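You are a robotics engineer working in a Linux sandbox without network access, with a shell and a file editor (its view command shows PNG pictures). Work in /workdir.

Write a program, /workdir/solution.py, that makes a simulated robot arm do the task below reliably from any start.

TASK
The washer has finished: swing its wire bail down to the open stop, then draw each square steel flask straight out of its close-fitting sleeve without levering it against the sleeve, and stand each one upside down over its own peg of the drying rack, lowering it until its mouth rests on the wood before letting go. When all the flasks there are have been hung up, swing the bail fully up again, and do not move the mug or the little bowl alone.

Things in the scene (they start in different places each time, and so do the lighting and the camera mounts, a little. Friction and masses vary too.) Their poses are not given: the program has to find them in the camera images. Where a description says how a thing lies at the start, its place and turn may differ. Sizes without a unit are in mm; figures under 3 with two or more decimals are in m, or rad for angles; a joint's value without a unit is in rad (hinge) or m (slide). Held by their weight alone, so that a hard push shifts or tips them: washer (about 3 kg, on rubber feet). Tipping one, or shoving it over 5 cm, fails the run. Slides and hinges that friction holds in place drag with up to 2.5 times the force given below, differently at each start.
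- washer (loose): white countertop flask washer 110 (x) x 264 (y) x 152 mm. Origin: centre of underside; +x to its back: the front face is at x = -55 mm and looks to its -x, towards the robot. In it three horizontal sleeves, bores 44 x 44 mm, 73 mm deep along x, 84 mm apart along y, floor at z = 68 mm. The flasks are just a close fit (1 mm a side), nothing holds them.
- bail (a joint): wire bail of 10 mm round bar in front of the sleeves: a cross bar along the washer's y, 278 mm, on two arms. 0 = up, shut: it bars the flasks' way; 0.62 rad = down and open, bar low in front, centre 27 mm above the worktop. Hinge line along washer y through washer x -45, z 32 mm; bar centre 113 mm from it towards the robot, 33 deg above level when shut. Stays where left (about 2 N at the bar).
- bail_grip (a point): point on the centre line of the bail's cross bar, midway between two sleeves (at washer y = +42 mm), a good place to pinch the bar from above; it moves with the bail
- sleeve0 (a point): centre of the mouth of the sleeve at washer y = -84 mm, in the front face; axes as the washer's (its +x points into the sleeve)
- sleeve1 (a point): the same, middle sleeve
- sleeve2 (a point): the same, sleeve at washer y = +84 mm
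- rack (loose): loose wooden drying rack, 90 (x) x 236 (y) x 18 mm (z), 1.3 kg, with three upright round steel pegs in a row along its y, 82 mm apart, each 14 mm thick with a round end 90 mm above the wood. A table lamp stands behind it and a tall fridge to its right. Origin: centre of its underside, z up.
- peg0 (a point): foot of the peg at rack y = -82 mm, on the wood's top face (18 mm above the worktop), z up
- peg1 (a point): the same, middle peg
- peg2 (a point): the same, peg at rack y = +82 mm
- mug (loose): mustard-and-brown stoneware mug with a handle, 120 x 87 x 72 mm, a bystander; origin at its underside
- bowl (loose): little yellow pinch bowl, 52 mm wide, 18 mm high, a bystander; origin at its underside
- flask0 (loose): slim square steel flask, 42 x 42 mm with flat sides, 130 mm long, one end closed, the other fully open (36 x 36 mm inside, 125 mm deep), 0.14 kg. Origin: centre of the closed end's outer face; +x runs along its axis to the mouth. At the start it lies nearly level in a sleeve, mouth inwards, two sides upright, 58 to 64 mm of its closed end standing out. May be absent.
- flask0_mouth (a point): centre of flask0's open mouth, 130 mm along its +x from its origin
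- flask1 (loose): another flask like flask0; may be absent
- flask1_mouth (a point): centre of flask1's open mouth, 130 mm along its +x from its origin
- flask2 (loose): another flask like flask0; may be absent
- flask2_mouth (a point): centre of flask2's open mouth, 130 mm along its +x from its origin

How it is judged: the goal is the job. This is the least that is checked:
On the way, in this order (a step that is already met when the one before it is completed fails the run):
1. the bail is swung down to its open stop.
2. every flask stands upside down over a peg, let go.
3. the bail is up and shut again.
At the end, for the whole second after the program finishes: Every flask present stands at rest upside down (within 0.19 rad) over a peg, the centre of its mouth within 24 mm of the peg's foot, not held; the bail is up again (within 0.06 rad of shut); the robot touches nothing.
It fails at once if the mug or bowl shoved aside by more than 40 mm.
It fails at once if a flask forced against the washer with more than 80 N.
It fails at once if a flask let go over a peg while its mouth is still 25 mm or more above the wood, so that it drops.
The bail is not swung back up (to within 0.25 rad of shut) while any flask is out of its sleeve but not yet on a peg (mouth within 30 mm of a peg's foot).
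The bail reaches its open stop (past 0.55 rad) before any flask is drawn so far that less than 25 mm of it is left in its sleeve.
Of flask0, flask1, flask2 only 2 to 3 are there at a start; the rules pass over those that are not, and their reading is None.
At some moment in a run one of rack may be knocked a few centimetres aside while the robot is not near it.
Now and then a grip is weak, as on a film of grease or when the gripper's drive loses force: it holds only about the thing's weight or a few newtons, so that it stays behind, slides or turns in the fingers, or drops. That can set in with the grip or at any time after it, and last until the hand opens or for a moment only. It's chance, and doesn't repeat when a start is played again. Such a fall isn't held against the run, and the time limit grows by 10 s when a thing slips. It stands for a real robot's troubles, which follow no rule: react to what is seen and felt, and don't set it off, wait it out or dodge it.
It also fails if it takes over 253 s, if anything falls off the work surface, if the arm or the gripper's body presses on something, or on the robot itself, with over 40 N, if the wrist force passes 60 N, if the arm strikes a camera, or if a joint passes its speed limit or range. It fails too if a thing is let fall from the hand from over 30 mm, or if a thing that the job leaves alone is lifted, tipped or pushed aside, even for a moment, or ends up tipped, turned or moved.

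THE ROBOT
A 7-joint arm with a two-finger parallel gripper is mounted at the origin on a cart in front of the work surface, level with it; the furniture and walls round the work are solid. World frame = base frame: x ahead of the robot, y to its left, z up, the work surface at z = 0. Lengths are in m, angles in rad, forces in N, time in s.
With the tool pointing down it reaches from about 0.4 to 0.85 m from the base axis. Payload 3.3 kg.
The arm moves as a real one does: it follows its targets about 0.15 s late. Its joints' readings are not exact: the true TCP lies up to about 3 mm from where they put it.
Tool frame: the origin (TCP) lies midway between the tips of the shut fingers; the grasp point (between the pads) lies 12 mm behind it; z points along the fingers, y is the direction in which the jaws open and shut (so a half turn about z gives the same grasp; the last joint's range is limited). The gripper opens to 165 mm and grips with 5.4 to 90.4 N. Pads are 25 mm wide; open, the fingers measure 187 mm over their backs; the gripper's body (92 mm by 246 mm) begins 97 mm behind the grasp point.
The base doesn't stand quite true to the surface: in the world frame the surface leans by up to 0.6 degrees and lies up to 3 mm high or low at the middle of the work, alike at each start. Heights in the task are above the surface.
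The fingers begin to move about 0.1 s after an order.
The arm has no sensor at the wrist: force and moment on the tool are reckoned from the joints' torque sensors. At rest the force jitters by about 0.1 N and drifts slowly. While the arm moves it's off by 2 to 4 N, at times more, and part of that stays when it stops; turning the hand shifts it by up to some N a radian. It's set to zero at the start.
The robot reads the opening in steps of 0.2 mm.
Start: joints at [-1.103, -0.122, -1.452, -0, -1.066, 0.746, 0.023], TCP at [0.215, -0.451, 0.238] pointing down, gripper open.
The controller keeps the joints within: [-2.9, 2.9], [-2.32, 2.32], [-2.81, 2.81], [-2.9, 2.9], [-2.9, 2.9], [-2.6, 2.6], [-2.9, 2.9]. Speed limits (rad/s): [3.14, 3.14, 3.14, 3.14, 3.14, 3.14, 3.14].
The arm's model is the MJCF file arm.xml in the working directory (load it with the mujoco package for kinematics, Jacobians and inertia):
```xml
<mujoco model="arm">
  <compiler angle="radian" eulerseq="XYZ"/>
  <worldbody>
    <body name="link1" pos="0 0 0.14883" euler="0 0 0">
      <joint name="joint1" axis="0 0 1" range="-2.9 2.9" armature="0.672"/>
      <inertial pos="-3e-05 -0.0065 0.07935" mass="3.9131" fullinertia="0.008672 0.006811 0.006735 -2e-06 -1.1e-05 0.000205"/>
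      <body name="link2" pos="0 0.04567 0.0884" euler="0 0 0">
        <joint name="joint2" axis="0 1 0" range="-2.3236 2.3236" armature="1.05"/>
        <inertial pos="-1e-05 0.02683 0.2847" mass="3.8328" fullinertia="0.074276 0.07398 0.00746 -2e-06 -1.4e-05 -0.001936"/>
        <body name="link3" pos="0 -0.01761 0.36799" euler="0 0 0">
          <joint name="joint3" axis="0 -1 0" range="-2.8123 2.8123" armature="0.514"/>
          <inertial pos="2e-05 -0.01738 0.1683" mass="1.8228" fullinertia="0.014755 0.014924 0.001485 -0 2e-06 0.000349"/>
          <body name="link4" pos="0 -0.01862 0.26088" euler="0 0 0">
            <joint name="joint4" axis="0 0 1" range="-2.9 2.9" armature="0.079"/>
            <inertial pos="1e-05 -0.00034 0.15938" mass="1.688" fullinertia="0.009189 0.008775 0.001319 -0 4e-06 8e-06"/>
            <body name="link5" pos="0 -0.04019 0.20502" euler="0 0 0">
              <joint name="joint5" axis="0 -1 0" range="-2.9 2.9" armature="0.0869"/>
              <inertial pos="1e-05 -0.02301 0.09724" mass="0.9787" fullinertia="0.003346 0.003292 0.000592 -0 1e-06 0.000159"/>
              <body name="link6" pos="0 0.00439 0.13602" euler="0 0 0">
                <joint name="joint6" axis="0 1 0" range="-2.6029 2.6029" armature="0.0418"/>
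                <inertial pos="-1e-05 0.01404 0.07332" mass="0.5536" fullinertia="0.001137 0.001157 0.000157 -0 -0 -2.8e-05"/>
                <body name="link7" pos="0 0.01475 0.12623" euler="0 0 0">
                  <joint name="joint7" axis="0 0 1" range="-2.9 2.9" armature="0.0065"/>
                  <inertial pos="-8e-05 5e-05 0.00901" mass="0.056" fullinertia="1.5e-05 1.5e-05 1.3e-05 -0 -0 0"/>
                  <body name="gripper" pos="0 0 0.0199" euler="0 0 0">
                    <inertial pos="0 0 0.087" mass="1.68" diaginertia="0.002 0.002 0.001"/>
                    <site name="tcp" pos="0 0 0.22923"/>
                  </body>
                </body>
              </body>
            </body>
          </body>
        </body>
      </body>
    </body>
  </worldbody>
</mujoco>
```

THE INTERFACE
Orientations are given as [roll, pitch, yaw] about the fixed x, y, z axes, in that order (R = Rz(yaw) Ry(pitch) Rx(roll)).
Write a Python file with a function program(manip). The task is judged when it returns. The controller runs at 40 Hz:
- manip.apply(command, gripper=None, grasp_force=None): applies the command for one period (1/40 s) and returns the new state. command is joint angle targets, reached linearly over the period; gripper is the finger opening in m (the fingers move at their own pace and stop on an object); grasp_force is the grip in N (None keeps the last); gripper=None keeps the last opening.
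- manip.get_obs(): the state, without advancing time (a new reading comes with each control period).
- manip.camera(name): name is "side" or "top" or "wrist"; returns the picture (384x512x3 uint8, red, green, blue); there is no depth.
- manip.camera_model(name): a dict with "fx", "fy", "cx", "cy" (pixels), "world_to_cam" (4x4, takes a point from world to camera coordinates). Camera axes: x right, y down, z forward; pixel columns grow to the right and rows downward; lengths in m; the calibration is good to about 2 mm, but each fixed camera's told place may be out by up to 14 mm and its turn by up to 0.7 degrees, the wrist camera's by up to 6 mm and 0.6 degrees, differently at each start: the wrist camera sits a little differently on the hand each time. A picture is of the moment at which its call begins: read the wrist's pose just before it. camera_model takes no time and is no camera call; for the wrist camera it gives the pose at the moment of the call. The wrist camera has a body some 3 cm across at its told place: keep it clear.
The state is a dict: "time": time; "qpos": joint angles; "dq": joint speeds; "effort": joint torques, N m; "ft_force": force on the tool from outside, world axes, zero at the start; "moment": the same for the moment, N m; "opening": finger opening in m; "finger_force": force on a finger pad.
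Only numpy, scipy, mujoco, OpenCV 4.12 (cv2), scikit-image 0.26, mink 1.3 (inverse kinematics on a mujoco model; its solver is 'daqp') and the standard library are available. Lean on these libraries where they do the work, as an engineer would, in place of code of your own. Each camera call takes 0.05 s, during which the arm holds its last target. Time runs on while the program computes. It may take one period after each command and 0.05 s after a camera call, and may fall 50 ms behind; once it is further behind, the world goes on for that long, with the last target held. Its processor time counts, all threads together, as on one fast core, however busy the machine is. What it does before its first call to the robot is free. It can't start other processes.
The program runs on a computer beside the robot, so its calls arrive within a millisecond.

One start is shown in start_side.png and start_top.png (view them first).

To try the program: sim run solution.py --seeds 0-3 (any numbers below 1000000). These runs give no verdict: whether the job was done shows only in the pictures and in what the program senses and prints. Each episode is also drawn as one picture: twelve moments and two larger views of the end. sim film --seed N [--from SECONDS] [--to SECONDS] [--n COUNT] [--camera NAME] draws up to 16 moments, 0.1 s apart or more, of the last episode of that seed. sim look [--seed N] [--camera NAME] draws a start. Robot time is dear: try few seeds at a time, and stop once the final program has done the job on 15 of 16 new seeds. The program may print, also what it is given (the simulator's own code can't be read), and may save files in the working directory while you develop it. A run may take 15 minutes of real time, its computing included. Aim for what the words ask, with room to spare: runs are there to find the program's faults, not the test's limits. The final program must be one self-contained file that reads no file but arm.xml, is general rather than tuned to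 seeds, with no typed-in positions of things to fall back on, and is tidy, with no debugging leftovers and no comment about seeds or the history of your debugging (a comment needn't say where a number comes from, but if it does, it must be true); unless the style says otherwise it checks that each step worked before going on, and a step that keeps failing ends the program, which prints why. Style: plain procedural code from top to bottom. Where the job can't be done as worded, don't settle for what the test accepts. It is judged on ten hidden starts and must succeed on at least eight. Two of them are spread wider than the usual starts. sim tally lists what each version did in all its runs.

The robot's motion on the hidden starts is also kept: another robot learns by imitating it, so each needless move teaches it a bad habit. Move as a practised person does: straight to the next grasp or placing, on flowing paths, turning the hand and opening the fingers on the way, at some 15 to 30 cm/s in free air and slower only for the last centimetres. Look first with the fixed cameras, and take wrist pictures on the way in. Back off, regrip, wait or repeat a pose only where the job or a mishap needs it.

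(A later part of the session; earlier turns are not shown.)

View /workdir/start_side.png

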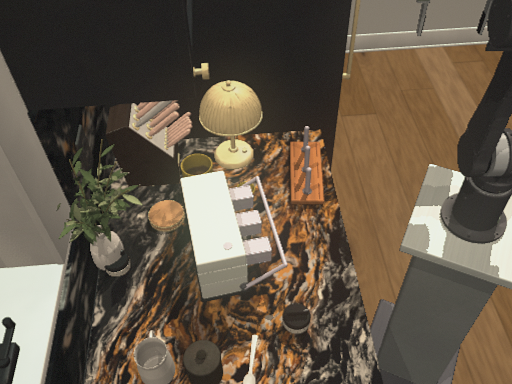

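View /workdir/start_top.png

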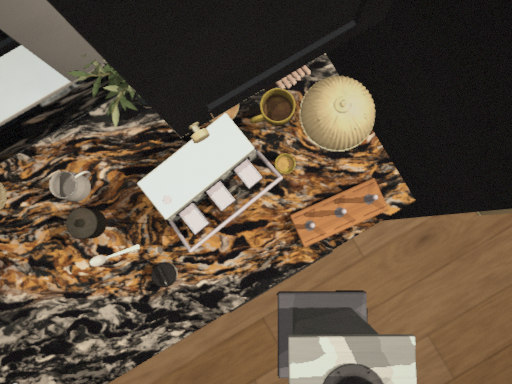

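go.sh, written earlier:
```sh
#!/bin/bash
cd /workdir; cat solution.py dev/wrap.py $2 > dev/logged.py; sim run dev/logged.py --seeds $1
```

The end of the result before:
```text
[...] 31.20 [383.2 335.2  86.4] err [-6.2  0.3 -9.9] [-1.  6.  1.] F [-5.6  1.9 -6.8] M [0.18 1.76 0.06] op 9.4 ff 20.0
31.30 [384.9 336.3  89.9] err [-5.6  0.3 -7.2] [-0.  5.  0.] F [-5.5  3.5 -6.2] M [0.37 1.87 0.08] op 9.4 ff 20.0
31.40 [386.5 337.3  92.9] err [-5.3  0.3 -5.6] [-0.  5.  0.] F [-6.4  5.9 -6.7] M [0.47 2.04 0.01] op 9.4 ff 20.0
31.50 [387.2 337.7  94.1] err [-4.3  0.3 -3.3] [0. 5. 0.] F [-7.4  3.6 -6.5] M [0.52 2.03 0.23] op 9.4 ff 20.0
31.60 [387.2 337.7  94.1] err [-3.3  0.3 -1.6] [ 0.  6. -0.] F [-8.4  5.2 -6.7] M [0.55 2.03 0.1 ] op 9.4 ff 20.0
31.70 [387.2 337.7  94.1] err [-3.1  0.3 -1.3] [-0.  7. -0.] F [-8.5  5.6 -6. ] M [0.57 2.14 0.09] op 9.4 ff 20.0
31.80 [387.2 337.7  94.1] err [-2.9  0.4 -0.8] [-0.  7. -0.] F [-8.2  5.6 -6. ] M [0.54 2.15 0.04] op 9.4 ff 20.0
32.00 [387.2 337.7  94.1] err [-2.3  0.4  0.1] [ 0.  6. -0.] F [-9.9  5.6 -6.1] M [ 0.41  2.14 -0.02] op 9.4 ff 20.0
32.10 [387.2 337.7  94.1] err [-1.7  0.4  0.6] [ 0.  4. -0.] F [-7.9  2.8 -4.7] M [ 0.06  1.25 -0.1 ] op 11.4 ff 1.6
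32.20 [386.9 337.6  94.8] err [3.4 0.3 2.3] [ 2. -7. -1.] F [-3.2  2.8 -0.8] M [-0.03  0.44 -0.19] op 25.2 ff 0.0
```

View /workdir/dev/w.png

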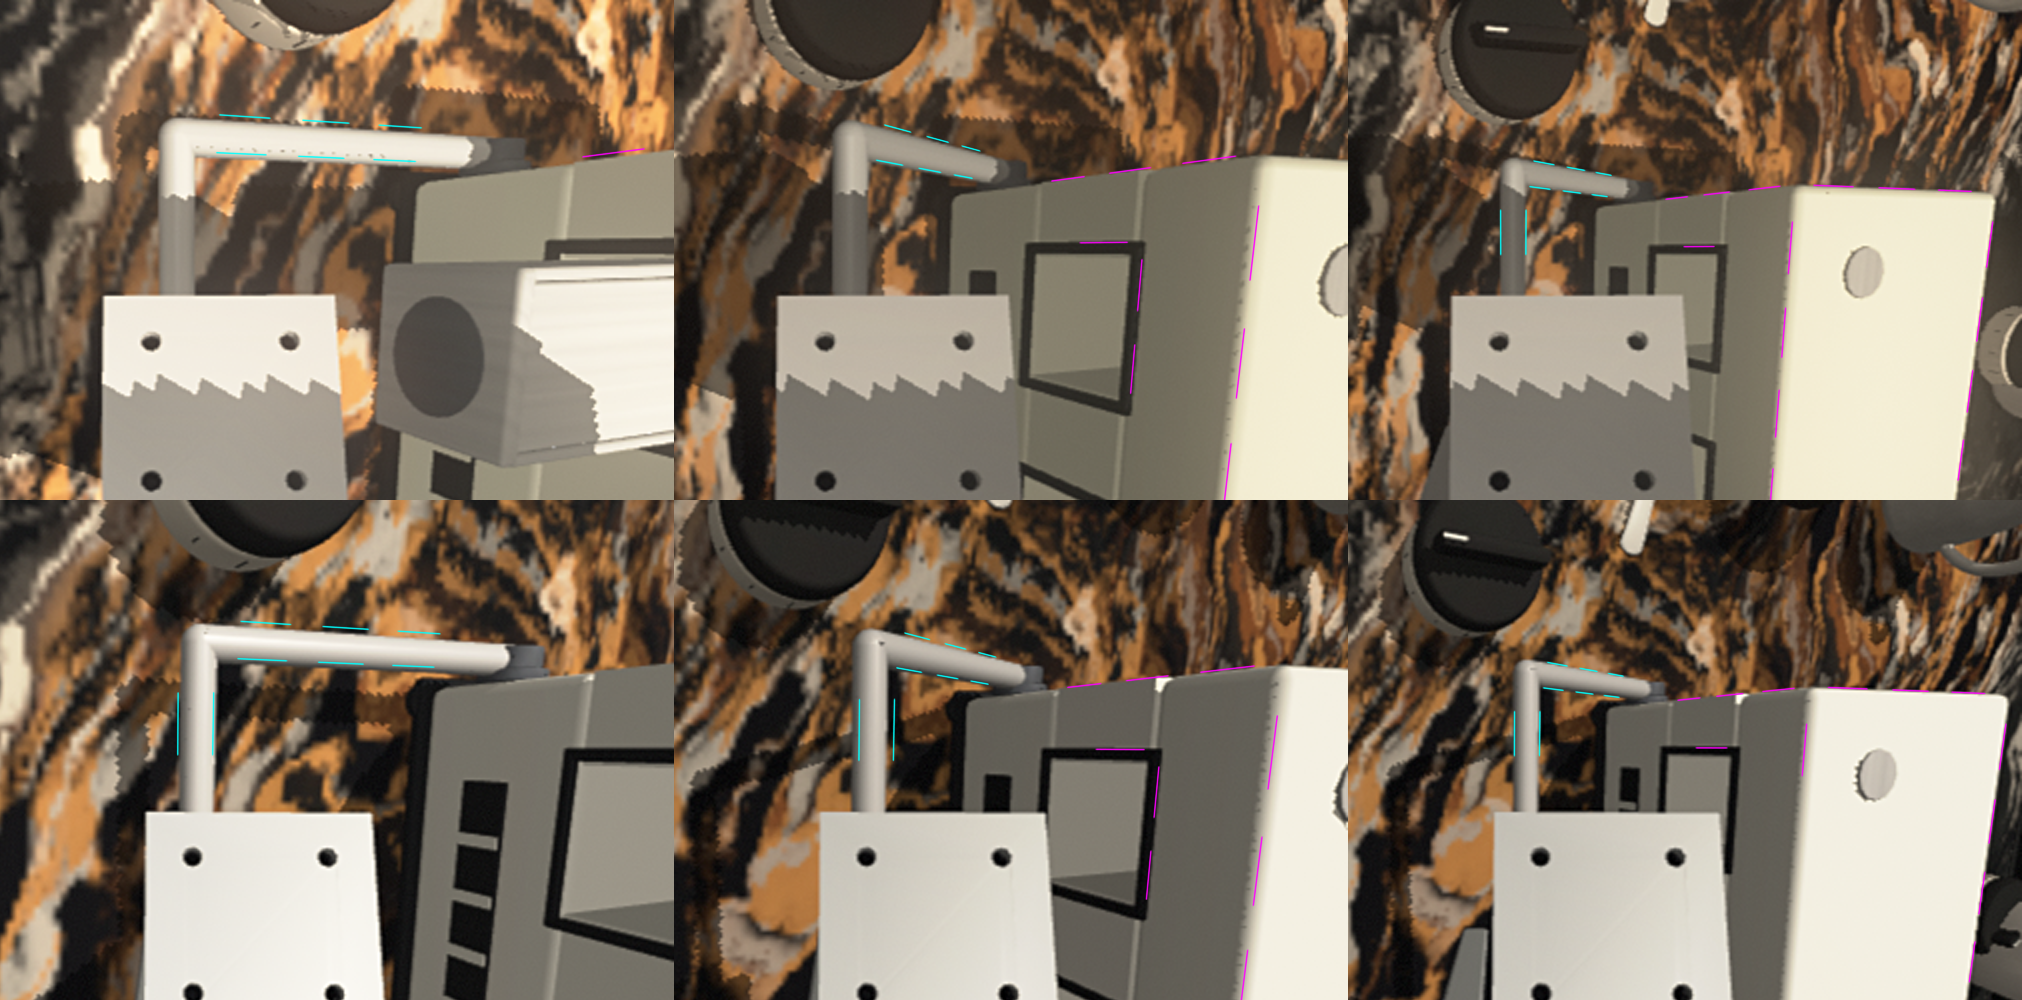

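```bash
cd /workdir; cat > /tmp/e.py <<'E'
import sys;sys.path.insert(0,'/workdir/dev');from ed import *
f='/workdir/solution.py'
rep(f,'0.113, 0.139, 0.005','0.113, 0.138, 0.005')
rep(f,'0.028, 20.0','0.028, 14.0')
rep(f,'def settle(','''def press(s, poses, direction, threshold):
    """Follow poses until the force against `direction` rises above its recent level; then stop pushing."""
    forces = []

    def met():
        forces.append(-s.obs["ft_force"] @ direction)
        return len(forces) > 14 and np.mean(forces[-3:]) - np.median(forces[-26:-6]) > threshold

    touched = follow(s, [*poses, *[poses[-1]] * 6], met)
    if touched:
        ahead = (s.hand[:3] - measured_hand(s)[:3, 3]) @ direction
        follow(s, [s.hand - np.r_[direction * max(0, ahead - 0.001), 0, 0, 0]])
    return touched


def settle(''')
rep(f,'''        arc = [bail_pose(s, a, *pinch) for a in np.linspace(angle, end + 0.012 * np.sign(end - angle), 40)]
        follow(s, timed(np.array(arc), speed=0.12, arrival=0.04))
        settle(s, 0.002)
''','''        # The bar rolls on the pads by its radius times the swing, so the fingers lead it by as much.
        arc = np.array([backed(bail_pose(s, a, *pinch), BAIL_RADIUS * (angle - a))
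                        for a in np.linspace(angle, end + 0.02 * np.sign(end - angle), 40)])
        poses = timed(arc, speed=0.12, arrival=0.03)
        follow(s, poses[:-20])
        print("stop felt", press(s, poses[-20:], unit(arc[-1, :3] - arc[-2, :3]), 4.0))
''')
rep(f,'''    move(s, [hang_pose(s, peg, s.grip, turn, height) for height in (PEG_TIP + 0.008, PEG_FOOT - 0.003)], speed=0.15, arrival=0.025)
    settle(s)
    print("hang", peg, np.degrees(turn))
''','''    down = [hang_pose(s, peg, s.grip, turn, height) for height in (PEG_TIP + 0.008, PEG_FOOT - 0.007)]
    felt = press(s, timed(route([s.hand, *down]), speed=0.15, arrival=0.025), np.array([0, 0, -1.0]), 4.0)
    print("hang", peg, np.degrees(turn), felt, (measured_hand(s)[2,3]-down[1][2]-.007)*1000, s.obs["opening"])
''')
rep(f,'''        print(f"{s.obs['time']:.1f}", camera,''','''        if not found[-1] or s.support[0]<.6: print(f"{s.obs['time']:.1f}", camera,''')
E
python /tmp/e.py; time dev/go.sh 3-8
```

```text
seed 3: ran (43.57 s, 0.09 s of it while the program computed)
  peaks (forces smoothed over 0.04 s; joint_speed as a share of its limit): {'wrist_N': 19.44, 'joint_speed': 0.6}
  printed:
    stop felt True
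    bail (0.042, np.float64(0.3839724354387525)) 0.009636
    bail angle 0.6349999999999999
    grip True 0.041829000000000005 45.0
    hang 0 165.90209087390141 True -1.2729620145841498 0.041829000000000005
    grip True 0.041829000000000005 45.0
    hang 1 115.8552613204759 True -2.3316354169706868 0.041829000000000005
    grip True 0.041829000000000005 45.0
    hang 2 125.89534164990994 True 82.17683563779671 0.041829000000000005
    stop felt False
    bail (0.042, np.float64(0.3839724354387525)) 0.009636
    bail angle -0.010000000000000002
    dev/data/run_0393.pkl
seed 4: ran (45.95 s)
  peaks (forces smoothed over 0.04 s; joint_speed as a share of its limit): {'wrist_N': 15.81, 'joint_speed': 0.64}
  printed:
    stop felt True
    bail (0.042, np.float64(0.3839724354387525)) 0.009636
    bail angle 0.6349999999999999
    grip True 0.041829000000000005 45.0
    hang 0 133.66668344146422 True 2.5335741847311914 0.041829000000000005
    grip True 0.041829000000000005 45.0
    hang 1 123.49953486201186 True 2.5903879619443075 0.041829000000000005
    grip True 0.041829000000000005 37.0
    hang 2 123.51042597630375 True 2.8669031777161713 0.041829000000000005
    stop felt False
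    bail (0.042, np.float64(0.3839724354387525)) 0.009636
    bail angle -0.025
    dev/data/run_8484.pkl
seed 5: ran (32.96 s, 0.08 s of it while the program computed)
  peaks (forces smoothed over 0.04 s; joint_speed as a share of its limit): {'wrist_N': 17.54, 'joint_speed': 0.45}
  printed:
    stop felt True
    bail (0.042, np.float64(0.3839724354387525)) 0.009636
    bail angle 0.6349999999999999
    grip True 0.041829000000000005 45.0
    hang 0 117.08043904358955 True 0.2036523988301264 0.041829000000000005
    grip True 0.041829000000000005 45.0
    23.8 wrist rack False [ 0.04 23.  ] [511.9  88.3   1.1] -10.6
    hang 2 137.1458611685153 True 14.00991244975925 0.041829000000000005
    stop felt False
    bail (0.042, np.float64(0.3839724354387525)) 0.009636
    bail angle -0.010000000000000002
    dev/data/run_0388.pkl
seed 6: ran (43.13 s, 0.06 s of it while the program computed)
  peaks (forces smoothed over 0.04 s; joint_speed as a share of its limit): {'wrist_N': 17.86, 'joint_speed': 0.63}
  printed:
    stop felt True
    bail (0.042, np.float64(0.3839724354387525)) 0.009636
    bail angle 0.6499999999999999
    grip True 0.041829000000000005 45.0
    9.8 top rack False [ 0.07 14.  ] [469.8  11.1   1.2] 37.44
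    14.6 wrist rack False [ 0.09 11.  ] [469.8  11.1   1.2] 37.44
    hang 0 138.5511055400314 True 89.34639025969702 0.041829000000000005
    grip True 0.041829000000000005 45.0
    19.9 top rack False [ 0.06 18.  ] [469.7  11.1   1.3] 37.43
    24.5 wrist rack False [ 0. 12.] [469.7  11.1   1.3] 37.43
    hang 1 118.44585725813735 True 85.40610493009429 0.041829000000000005
    grip True 0.041829000000000005 45.0
    29.6 top rack False [ 0. 19.] [469.6  11.1   1.2] 37.42
    34.3 wrist rack False [ 0.08 13.  ] [469.6  11.1   1.2] 37.42
    hang 2 128.495213199196 True 87.49689716022175 0.041829000000000005
    stop felt False
    bail (0.042, np.float64(0.3839724354387525)) 0.009636
    bail angle -0.010000000000000002
    dev/data/run_7727.pkl
seed 7: ran (49.85 s, 0.1 s of it while the program computed)
  peaks (forces smoothed over 0.04 s; joint_speed as a share of its limit): {'wrist_N': 16.33, 'joint_speed': 0.68}
  printed:
    stop felt True
    bail (0.042, np.float64(0.3839724354387525)) 0.009636
    bail angle 0.6199999999999999
    grip True 0.041829000000000005 45.0
    17.2 wrist rack False [ 0. 10.] [483.1  31.8   3. ] 51.59
    hang 0 176.1638863003652 False -7.414164062560105 0.000438
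    grip True 0.041829000000000005 45.0
    24.4 top rack False [ 0.05 19.  ] [483.1  31.8   3. ] 51.59
    29.1 wrist rack False [ 0.27 11.  ] [483.1  31.8   3. ] 51.59
    hang 1 116.12623590996746 True -2.384562927166733 0.041829000000000005
    grip True 0.041829000000000005 45.0
    35.1 top rack False [ 0.05 19.  ] [483.   31.8   3. ] 51.58
    39.9 wrist rack False [ 0. 12.] [483.   31.8   3. ] 51.58
    hang 2 126.18481281905908 True 1.965762734717497 0.041829000000000005
    stop felt False
    bail (0.042, np.float64(0.3839724354387525)) 0.009636
    bail angle -0.010000000000000002
    dev/data/run_5357.pkl
seed 8: ran (33.42 s)
  peaks (forces smoothed over 0.04 s; joint_speed as a share of its limit): {'wrist_N': 21.38, 'joint_speed': 0.61}
  printed:
    2.4 wrist rack True [ 0.5 20. ] [477.9  18.6   1.4] 19.88
    stop felt True
    bail (0.042, np.float64(0.3839724354387525)) 0.009636
    bail angle 0.6199999999999999
    grip True 0.041829000000000005 45.0
    10.0 top rack True [ 0.56 18.  ] [479.4  19.9   2.6] 19.99
    hang 0 106.97260911147525 True 0.9651067300353511 0.041829000000000005
    grip True 0.041829000000000005 45.0
    20.1 top rack False [ 0.42 19.  ] [479.7  19.6   3.4] 20.03
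    24.6 wrist rack True [ 0.55 11.  ] [479.7  19.4   3.4] 20.05
    hang 1 116.94977640724474 True 82.81531814551444 0.041829000000000005
    stop felt False
    bail (0.042, np.float64(0.3839724354387525)) 0.009636
    bail angle -0.025
    dev/data/run_9794.pkl
seed 3 drawn, picture: /workdir/pics/film_25_3.png
seed 4 drawn, picture: /workdir/pics/film_25_4.png
seed 5 drawn, picture: /workdir/pics/film_25_5.png
seed 6 drawn, picture: /workdir/pics/film_25_6.png
seed 7 drawn, picture: /workdir/pics/film_25_7.png
seed 8 drawn, picture: /workdir/pics/film_25_8.png
6 run

real	8m47.614s
user	0m0.049s
sys	0m0.034s
```

```bash
cd /workdir; cat > dev/pick.py <<'E'
from show import *
ims=[]
for a in sys.argv[1:]:
    n,t0,t1=a.split(':');log,pics=load(n)
    for i,p in enumerate(pics):
        if float(t0)<=p['obs']['time']<=float(t1):
            im=p['img'][:,:,::-1].copy()
            if p['cam']=='top': im=cv2.resize(im[95:320,140:440],(512,384),interpolation=cv2.INTER_CUBIC)
            if p['cam']=='side': im=cv2.resize(im[90:330,150:470],(512,384),interpolation=cv2.INTER_CUBIC)
            ims.append(cv2.putText(im,'%s %d %.1f'%(n,i,p['obs']['time']),(5,20),0,.6,(0,255,0)))
sheet(ims[:16],'dev/w.png',4 if len(ims)>9 else 3)
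E
python dev/pick.py 0393:29.5:36.5 9794:20.5:27.5; python dev/show.py 0393 t 33.6 35.2 3; python dev/show.py 5357 t 9.6 17.5 6
```

View /workdir/dev/w.png

View /workdir/pics/film_25_7.png

```text
33.62 [414.5 195.2 212.9] err [ 15.5   7.6 -10.8] [ -14. -116. -127.] F [-1.5  4.1 -6.4] M [ 0.21 -0.08 -0.16] op 41.8 ff 44.9
33.69 [418.  185.5 217.4] err [ 16.3   5.9 -10.9] [ -15. -117. -125.] F [ 0.4  4.5 -4.4] M [ 0.26 -0.19 -0.19] op 41.8 ff 44.9
33.77 [421.6 175.8 221.9] err [ 17.2   4.  -11. ] [ -18. -119. -126.] F [-1.8  1.9 -4. ] M [ 0.05 -0.23 -0.08] op 41.8 ff 44.9
33.84 [425.1 166.  226.4] err [ 17.4   3.3 -11.1] [ -17. -119. -128.] F [-0.9  2.6 -5.5] M [ 0.09 -0.36 -0.11] op 41.8 ff 44.9
33.92 [428.7 156.3 230.9] err [18.1  1.2 -9.8] [ -19. -120. -125.] F [-1.1  1.  -4.6] M [-0.06 -0.54 -0.06] op 41.8 ff 44.9
33.99 [432.3 146.6 235.4] err [ 18.5  -0.3 -10.3] [ -19. -120. -125.] F [-0.1  2.6 -5. ] M [ 0.   -0.72 -0.15] op 41.8 ff 44.9
34.07 [435.8 136.9 239.9] err [ 18.7  -1.3 -10.7] [ -17. -120. -125.] F [ 1.  -0.3 -3.6] M [-0.13 -0.83  0.01] op 41.8 ff 44.9
34.14 [439.4 127.1 244.4] err [ 18.7  -2.4 -10.8] [ -16. -120. -124.] F [-1.1  1.5 -2.9] M [-0.05 -0.78 -0.09] op 41.8 ff 44.9
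34.22 [442.9 117.4 248.7] err [ 18.8  -3.4 -10.6] [ -16. -120. -123.] F [-0.7  1.3 -4.3] M [-0.1  -1.01 -0.07] op 41.8 ff 44.9
34.29 [446.5 107.7 252.2] err [18.6 -4.1 -9.7] [ -14. -120. -124.] F [-0.9  1.6 -4.7] M [-0.12 -1.15 -0.11] op 41.8 ff 44.9
34.37 [449.5  99.5 254.2] err [17.  -4.6 -7.6] [ -12. -111. -114.] F [ 0.5  4.  -3.1] M [-0.05 -1.17 -0.28] op 41.8 ff 44.9
34.44 [451.8  93.3 254.2] err [14.8 -5.1 -4.4] [-11. -94. -94.] F [-1.   3.3 -2.5] M [-0.03 -1.14 -0.2 ] op 41.8 ff 44.9
34.52 [453.2  89.4 252. ] err [12.4 -5.  -0.8] [ -8. -72. -67.] F [-0.8  1.5 -2.8] M [-0.04 -1.3  -0.06] op 41.8 ff 44.9
34.59 [453.7  88.1 247.4] err [ 8.1 -4.7  3.7] [ -6. -45. -38.] F [ 1.2  4.3 -4.8] M [ 0.03 -1.51 -0.32] op 41.8 ff 44.9
34.67 [453.7  88.  239.8] err [ 4.8 -4.2  8.9] [ -5. -24. -13.] F [-0.8  4.2 -2.5] M [ 0.06 -1.34 -0.3 ] op 41.8 ff 44.9
34.74 [453.7  88.  234.3] err [ 3.1 -4.   9.7] [ -5. -13.  -1.] F [-0.9  1.9 -2.8] M [ 0.   -1.34 -0.12] op 41.8 ff 44.9
34.82 [453.7  88.  232.5] err [ 2.  -3.   6.7] [-5. -8.  2.] F [-1.3  1.9 -1.1] M [ 0.07 -1.24 -0.13] op 41.8 ff 44.9
34.89 [453.7  88.  232.5] err [ 1.2 -2.   3.2] [-4. -5.  3.] F [-1.9  4.  -3.5] M [ 0.09 -1.44 -0.31] op 41.8 ff 44.9
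35.12 [453.7  88.  230.2] err [-1.3 -0.1  2.7] [-2. -1. -2.] F [-1.8  3.7 -2. ] M [ 0.08 -1.25 -0.27] op 41.8 ff 44.9
35.19 [453.6  87.9 223.6] err [-1.1 -0.4  8.2] [-2. -0. -2.] F [-0.9  2.8 -1.6] M [ 0.03 -1.33 -0.19] op 41.8 ff 44.9
9.62 [472.9 223.1  83.9] err [-0.8  0.3  1.1] [ 1. -0. -0.] F [-4.5  3.7  0.9] M [ 0.37  1.57 -0.04] op 63.9 ff 0.0
9.78 [473.4 223.2  83.6] err [-0.3  0.2  0.5] [ 1. -0. -0.] F [-5.7  1.6  1.3] M [ 0.12  1.72 -0.18] op 63.9 ff 0.0
9.93 [473.4 223.2  83.6] err [-0.   0.4  0.2] [ 1. -0.  1.] F [-6.   0.8  2.5] M [-0.    1.63 -0.25] op 41.8 ff 44.9
10.12 [470.3 222.8  83.5] err [3.  0.2 0. ] [-1. -0.  2.] F [-4.4  3.6  2. ] M [ 0.37  1.44 -0.02] op 42.0 ff 10.7
10.28 [460.7 221.8  83.4] err [ 8.7  0.1 -0.5] [-1.  0.  1.] F [-1.8  2.4 -0.8] M [0.28 1.37 0.06] op 42.0 ff 3.1
10.43 [448.9 220.5  83.3] err [10.9  0.1 -0.4] [-0.  1.  0.] F [-2.2  3.4 -0.1] M [0.38 1.38 0.12] op 42.0 ff 3.1
10.57 [437.2 219.3  83.1] err [11.1  0.1 -0.1] [-0.  1.  0.] F [-2.9  1.7 -0.8] M [ 0.21  1.47 -0.02] op 42.0 ff 3.1
10.72 [425.4 218.   83. ] err [11.1  0.1  0. ] [ 0.  0. -0.] F [-3.9  0.6 -0.7] M [ 0.1   1.56 -0.14] op 41.8 ff 3.1
10.88 [413.7 216.7  82.8] err [11.2  0.1  0.1] [ 0.  0. -0.] F [-2.1  1.3 -0.1] M [ 0.16  1.34 -0.03] op 15.1 ff 0.0
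11.03 [402.6 215.5  82.7] err [10.8  0.1  0.4] [ 1. -0. -1.] F [-1.1  4.1 -1.5] M [0.53 1.32 0.13] op 0.7 ff 0.0
11.18 [394.9 214.7  82.6] err [8.2 0.6 0.7] [ 0. -1.  1.] F [-1.4  0.8 -0.3] M [ 0.1   1.3  -0.03] op 0.4 ff 0.0
11.32 [391.8 214.4  82.6] err [3.5 2.5 0.6] [ 2. -1.  6.] F [-1.7 -0.1 -0.4] M [-0.    1.3  -0.07] op 0.4 ff 0.0
11.62 [390.8 214.3  88.5] err [ 0.7 -0.1 -5.9] [-0. -7.  1.] F [-0.2 -0.3 -0.4] M [-0.05  1.18 -0.04] op 0.4 ff 0.0
11.78 [386.6 213.9 111. ] err [  2.5  -1.4 -21.6] [ -6. -25.   2.] F [-1.5  2.2 -3.1] M [0.31 1.38 0.03] op 0.4 ff 0.0
11.93 [383.  211.5 135.5] err [  2.7  -1.1 -25.1] [ -9. -39. -25.] F [-4.3 -0.4 -2.5] M [ 0.12  1.68 -0.23] op 0.4 ff 0.0
12.07 [382.8 204.7 152. ] err [  0.1   2.9 -20.4] [-10. -42. -68.] F [-4.4  1.6  0.3] M [ 0.21  1.5  -0.16] op 0.4 ff 0.0
12.22 [383.8 198.5 161. ] err [ -3.1   1.8 -15.1] [-12. -27. -77.] F [-2.3  1.5 -1.3] M [ 0.36  1.19 -0.08] op 0.4 ff 0.0
12.38 [385.2 192.4 167.5] err [ -5.4   1.9 -12.8] [-11. -18. -77.] F [-5.3  3.1 -0.3] M [ 0.43  1.54 -0.2 ] op 0.4 ff 0.0
12.53 [387.  185.8 173.1] err [ -5.    3.8 -10.5] [ -7. -21. -81.] F [-3.1  3.8 -0.1] M [ 0.55  1.2  -0.09] op 0.4 ff 0.0
12.68 [389.4 177.6 179.3] err [ -4.6   6.1 -10.5] [ -5. -28. -99.] F [-1.1  4.8 -0.2] M [ 0.65  0.92 -0.02] op 0.4 ff 0.0
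12.82 [392.7 166.2 187.9] err [ -2.2  10.3 -12. ] [  -5.  -44. -131.] F [-2.8  4.4 -1.7] M [ 0.67  1.03 -0.11] op 0.4 ff 0.0
12.97 [396.9 151.9 198.7] err [  1.7  13.1 -13.1] [  -7.  -61. -162.] F [-2.6  6.1 -0.8] M [ 0.86  0.94 -0.17] op 0.4 ff 0.0
13.12 [401.  137.5 209.5] err [  4.2  11.9 -12.8] [  -9.  -66. -169.] F [-1.7  4.   0.2] M [ 0.56  0.69 -0.15] op 0.4 ff 0.0
13.28 [405.2 123.2 220.3] err [  7.1  11.5 -12.3] [  -6.  -71. -169.] F [-3.2  4.4  0.7] M [ 0.57  0.78 -0.26] op 0.4 ff 0.0
13.43 [409.6 108.9 230.9] err [  8.1  10.  -12.2] [  -5.  -73. -170.] F [-1.5  4.9 -0.4] M [ 0.65  0.41 -0.26] op 0.4 ff 0.0
13.57 [416.3  95.  239.7] err [  9.8  10.8 -10.6] [  -3.  -77. -171.] F [-1.7  4.7 -1.1] M [ 0.63  0.24 -0.29] op 0.4 ff 0.0
13.72 [426.1  81.7 246.1] err [11.5 11.8 -8.5] [  -3.  -80. -169.] F [ 0.3  7.  -1.4] M [ 0.84 -0.14 -0.38] op 0.4 ff 0.0
13.88 [438.6  69.  250.1] err [13.4 10.7 -5.5] [  -8.  -82. -168.] F [0.9 5.8 0.2] M [ 0.62 -0.25 -0.34] op 0.4 ff 0.0
14.03 [453.5  57.1 252. ] err [15.3  9.7 -3.5] [  -8.  -82. -166.] F [ 0.7  4.  -1. ] M [ 0.39 -0.38 -0.3 ] op 0.4 ff 0.0
14.18 [468.6  45.2 253.7] err [17.2  8.  -3.2] [  -7.  -83. -166.] F [2.6 7.1 0.6] M [ 0.64 -0.6  -0.53] op 0.4 ff 0.0
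14.32 [483.7  33.3 255.5] err [19.9  6.6 -3.3] [  -3.  -86. -167.] F [1.3 6.6 1.4] M [ 0.45 -0.46 -0.58] op 0.4 ff 0.0
14.47 [498.8  21.4 257.2] err [20.8  2.6 -3.4] [  -5.  -87. -165.] F [4.6 4.9 1.1] M [ 0.25 -0.88 -0.39] op 0.4 ff 0.0
14.62 [513.9   9.5 258.9] err [20.7 -1.1 -3.6] [  -6.  -89. -164.] F [ 4.5  5.4 -0.9] M [ 0.31 -1.15 -0.45] op 0.4 ff 0.0
14.78 [529.   -2.3 260.3] err [19.5 -6.2 -3.3] [  -9.  -90. -160.] F [ 5.1  3.8 -0.2] M [ 0.13 -1.2  -0.39] op 0.4 ff 0.0
14.93 [542.3 -12.8 258.8] err [16.4 -8.  -1.4] [  -8.  -84. -139.] F [ 3.9  2.3 -0.3] M [ 0.05 -1.24 -0.22] op 0.4 ff 0.0
15.07 [549.1 -18.2 253.5] err [11.1 -5.2  0.5] [ -5. -57. -79.] F [4.3 1.6 0.7] M [-0.05 -1.13 -0.08] op 0.4 ff 0.0
15.22 [549.2 -18.3 253.3] err [ 6.   0.9 -3.7] [  3. -22. -26.] F [ 4.8  4.6 -0.6] M [ 0.18 -1.33 -0.33] op 0.4 ff 0.0
15.38 [549.2 -18.3 253.3] err [ 4.6  1.3 -5.2] [  5. -12. -12.] F [4.4 5.4 0.5] M [ 0.21 -1.19 -0.46] op 0.4 ff 0.0
15.53 [549.3 -18.3 253.2] err [ 4.2  1.1 -4.6] [  6. -11.  -9.] F [5.3 4.4 0.6] M [ 0.14 -1.24 -0.3 ] op 0.4 ff 0.0
15.68 [549.3 -18.3 253.2] err [ 4.   0.8 -3.9] [  6. -10.  -8.] F [4.8 5.1 0.9] M [ 0.18 -1.18 -0.4 ] op 0.4 ff 0.0
15.82 [549.3 -18.4 253. ] err [ 2.8 -0.1 -2.4] [ 5. -6. -7.] F [ 5.3  3.1 -0.6] M [ 0.14 -1.4  -0.13] op 0.4 ff 0.0
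15.97 [549.5 -18.5 252.8] err [ 1.6 -1.1 -1. ] [ 4. -2. -7.] F [ 4.1  3.7 -0. ] M [ 0.16 -1.27 -0.3 ] op 0.4 ff 0.0
16.12 [549.7 -18.6 252.4] err [ 1.1 -1.9 -0.3] [ 3. -1. -8.] F [ 4.9  3.9 -0.5] M [ 0.19 -1.36 -0.26] op 0.4 ff 0.0
16.27 [549.9 -18.8 251.5] err [ 1.  -2.9  0.2] [ 3. -0. -9.] F [ 4.2  3.1 -0.8] M [ 0.14 -1.37 -0.2 ] op 0.4 ff 0.0
16.43 [550.3 -19.1 249.5] err [ 1. -4.  1.] [  3.  -0. -10.] F [ 2.7  5.2 -0.4] M [ 0.21 -1.27 -0.49] op 0.4 ff 0.0
16.57 [550.4 -19.2 244.5] err [ 0.5 -5.   4.5] [ 4.  2. -9.] F [4.9 3.7 0.1] M [ 0.15 -1.33 -0.26] op 0.4 ff 0.0
16.73 [550.4 -19.2 235.5] err [-0.9 -5.1 10.2] [ 3.  7. -7.] F [3.7 3.8 0.5] M [ 0.16 -1.22 -0.3 ] op 0.4 ff 0.0
16.88 [550.4 -19.2 233. ] err [-0.8 -4.4  5.1] [ 3.  6. -6.] F [ 2.8  3.4 -0.6] M [ 0.13 -1.28 -0.28] op 0.4 ff 0.0
17.02 [550.4 -19.2 233. ] err [-0.8 -4.1  2.3] [ 3.  5. -6.] F [ 3.7  5.5 -0.5] M [ 0.25 -1.33 -0.52] op 0.4 ff 0.0
17.18 [550.4 -19.2 233. ] err [-0.8 -4.1  1.7] [ 3.  5. -5.] F [ 4.1  5.2 -0.2] M [ 0.22 -1.3  -0.46] op 0.4 ff 0.0
17.48 [550.4 -19.2 229.1] err [-0.2 -3.6  4.2] [ 3.  4. -6.] F [3.7 4.9 0.1] M [ 0.22 -1.29 -0.42] op 0.4 ff 0.0
```

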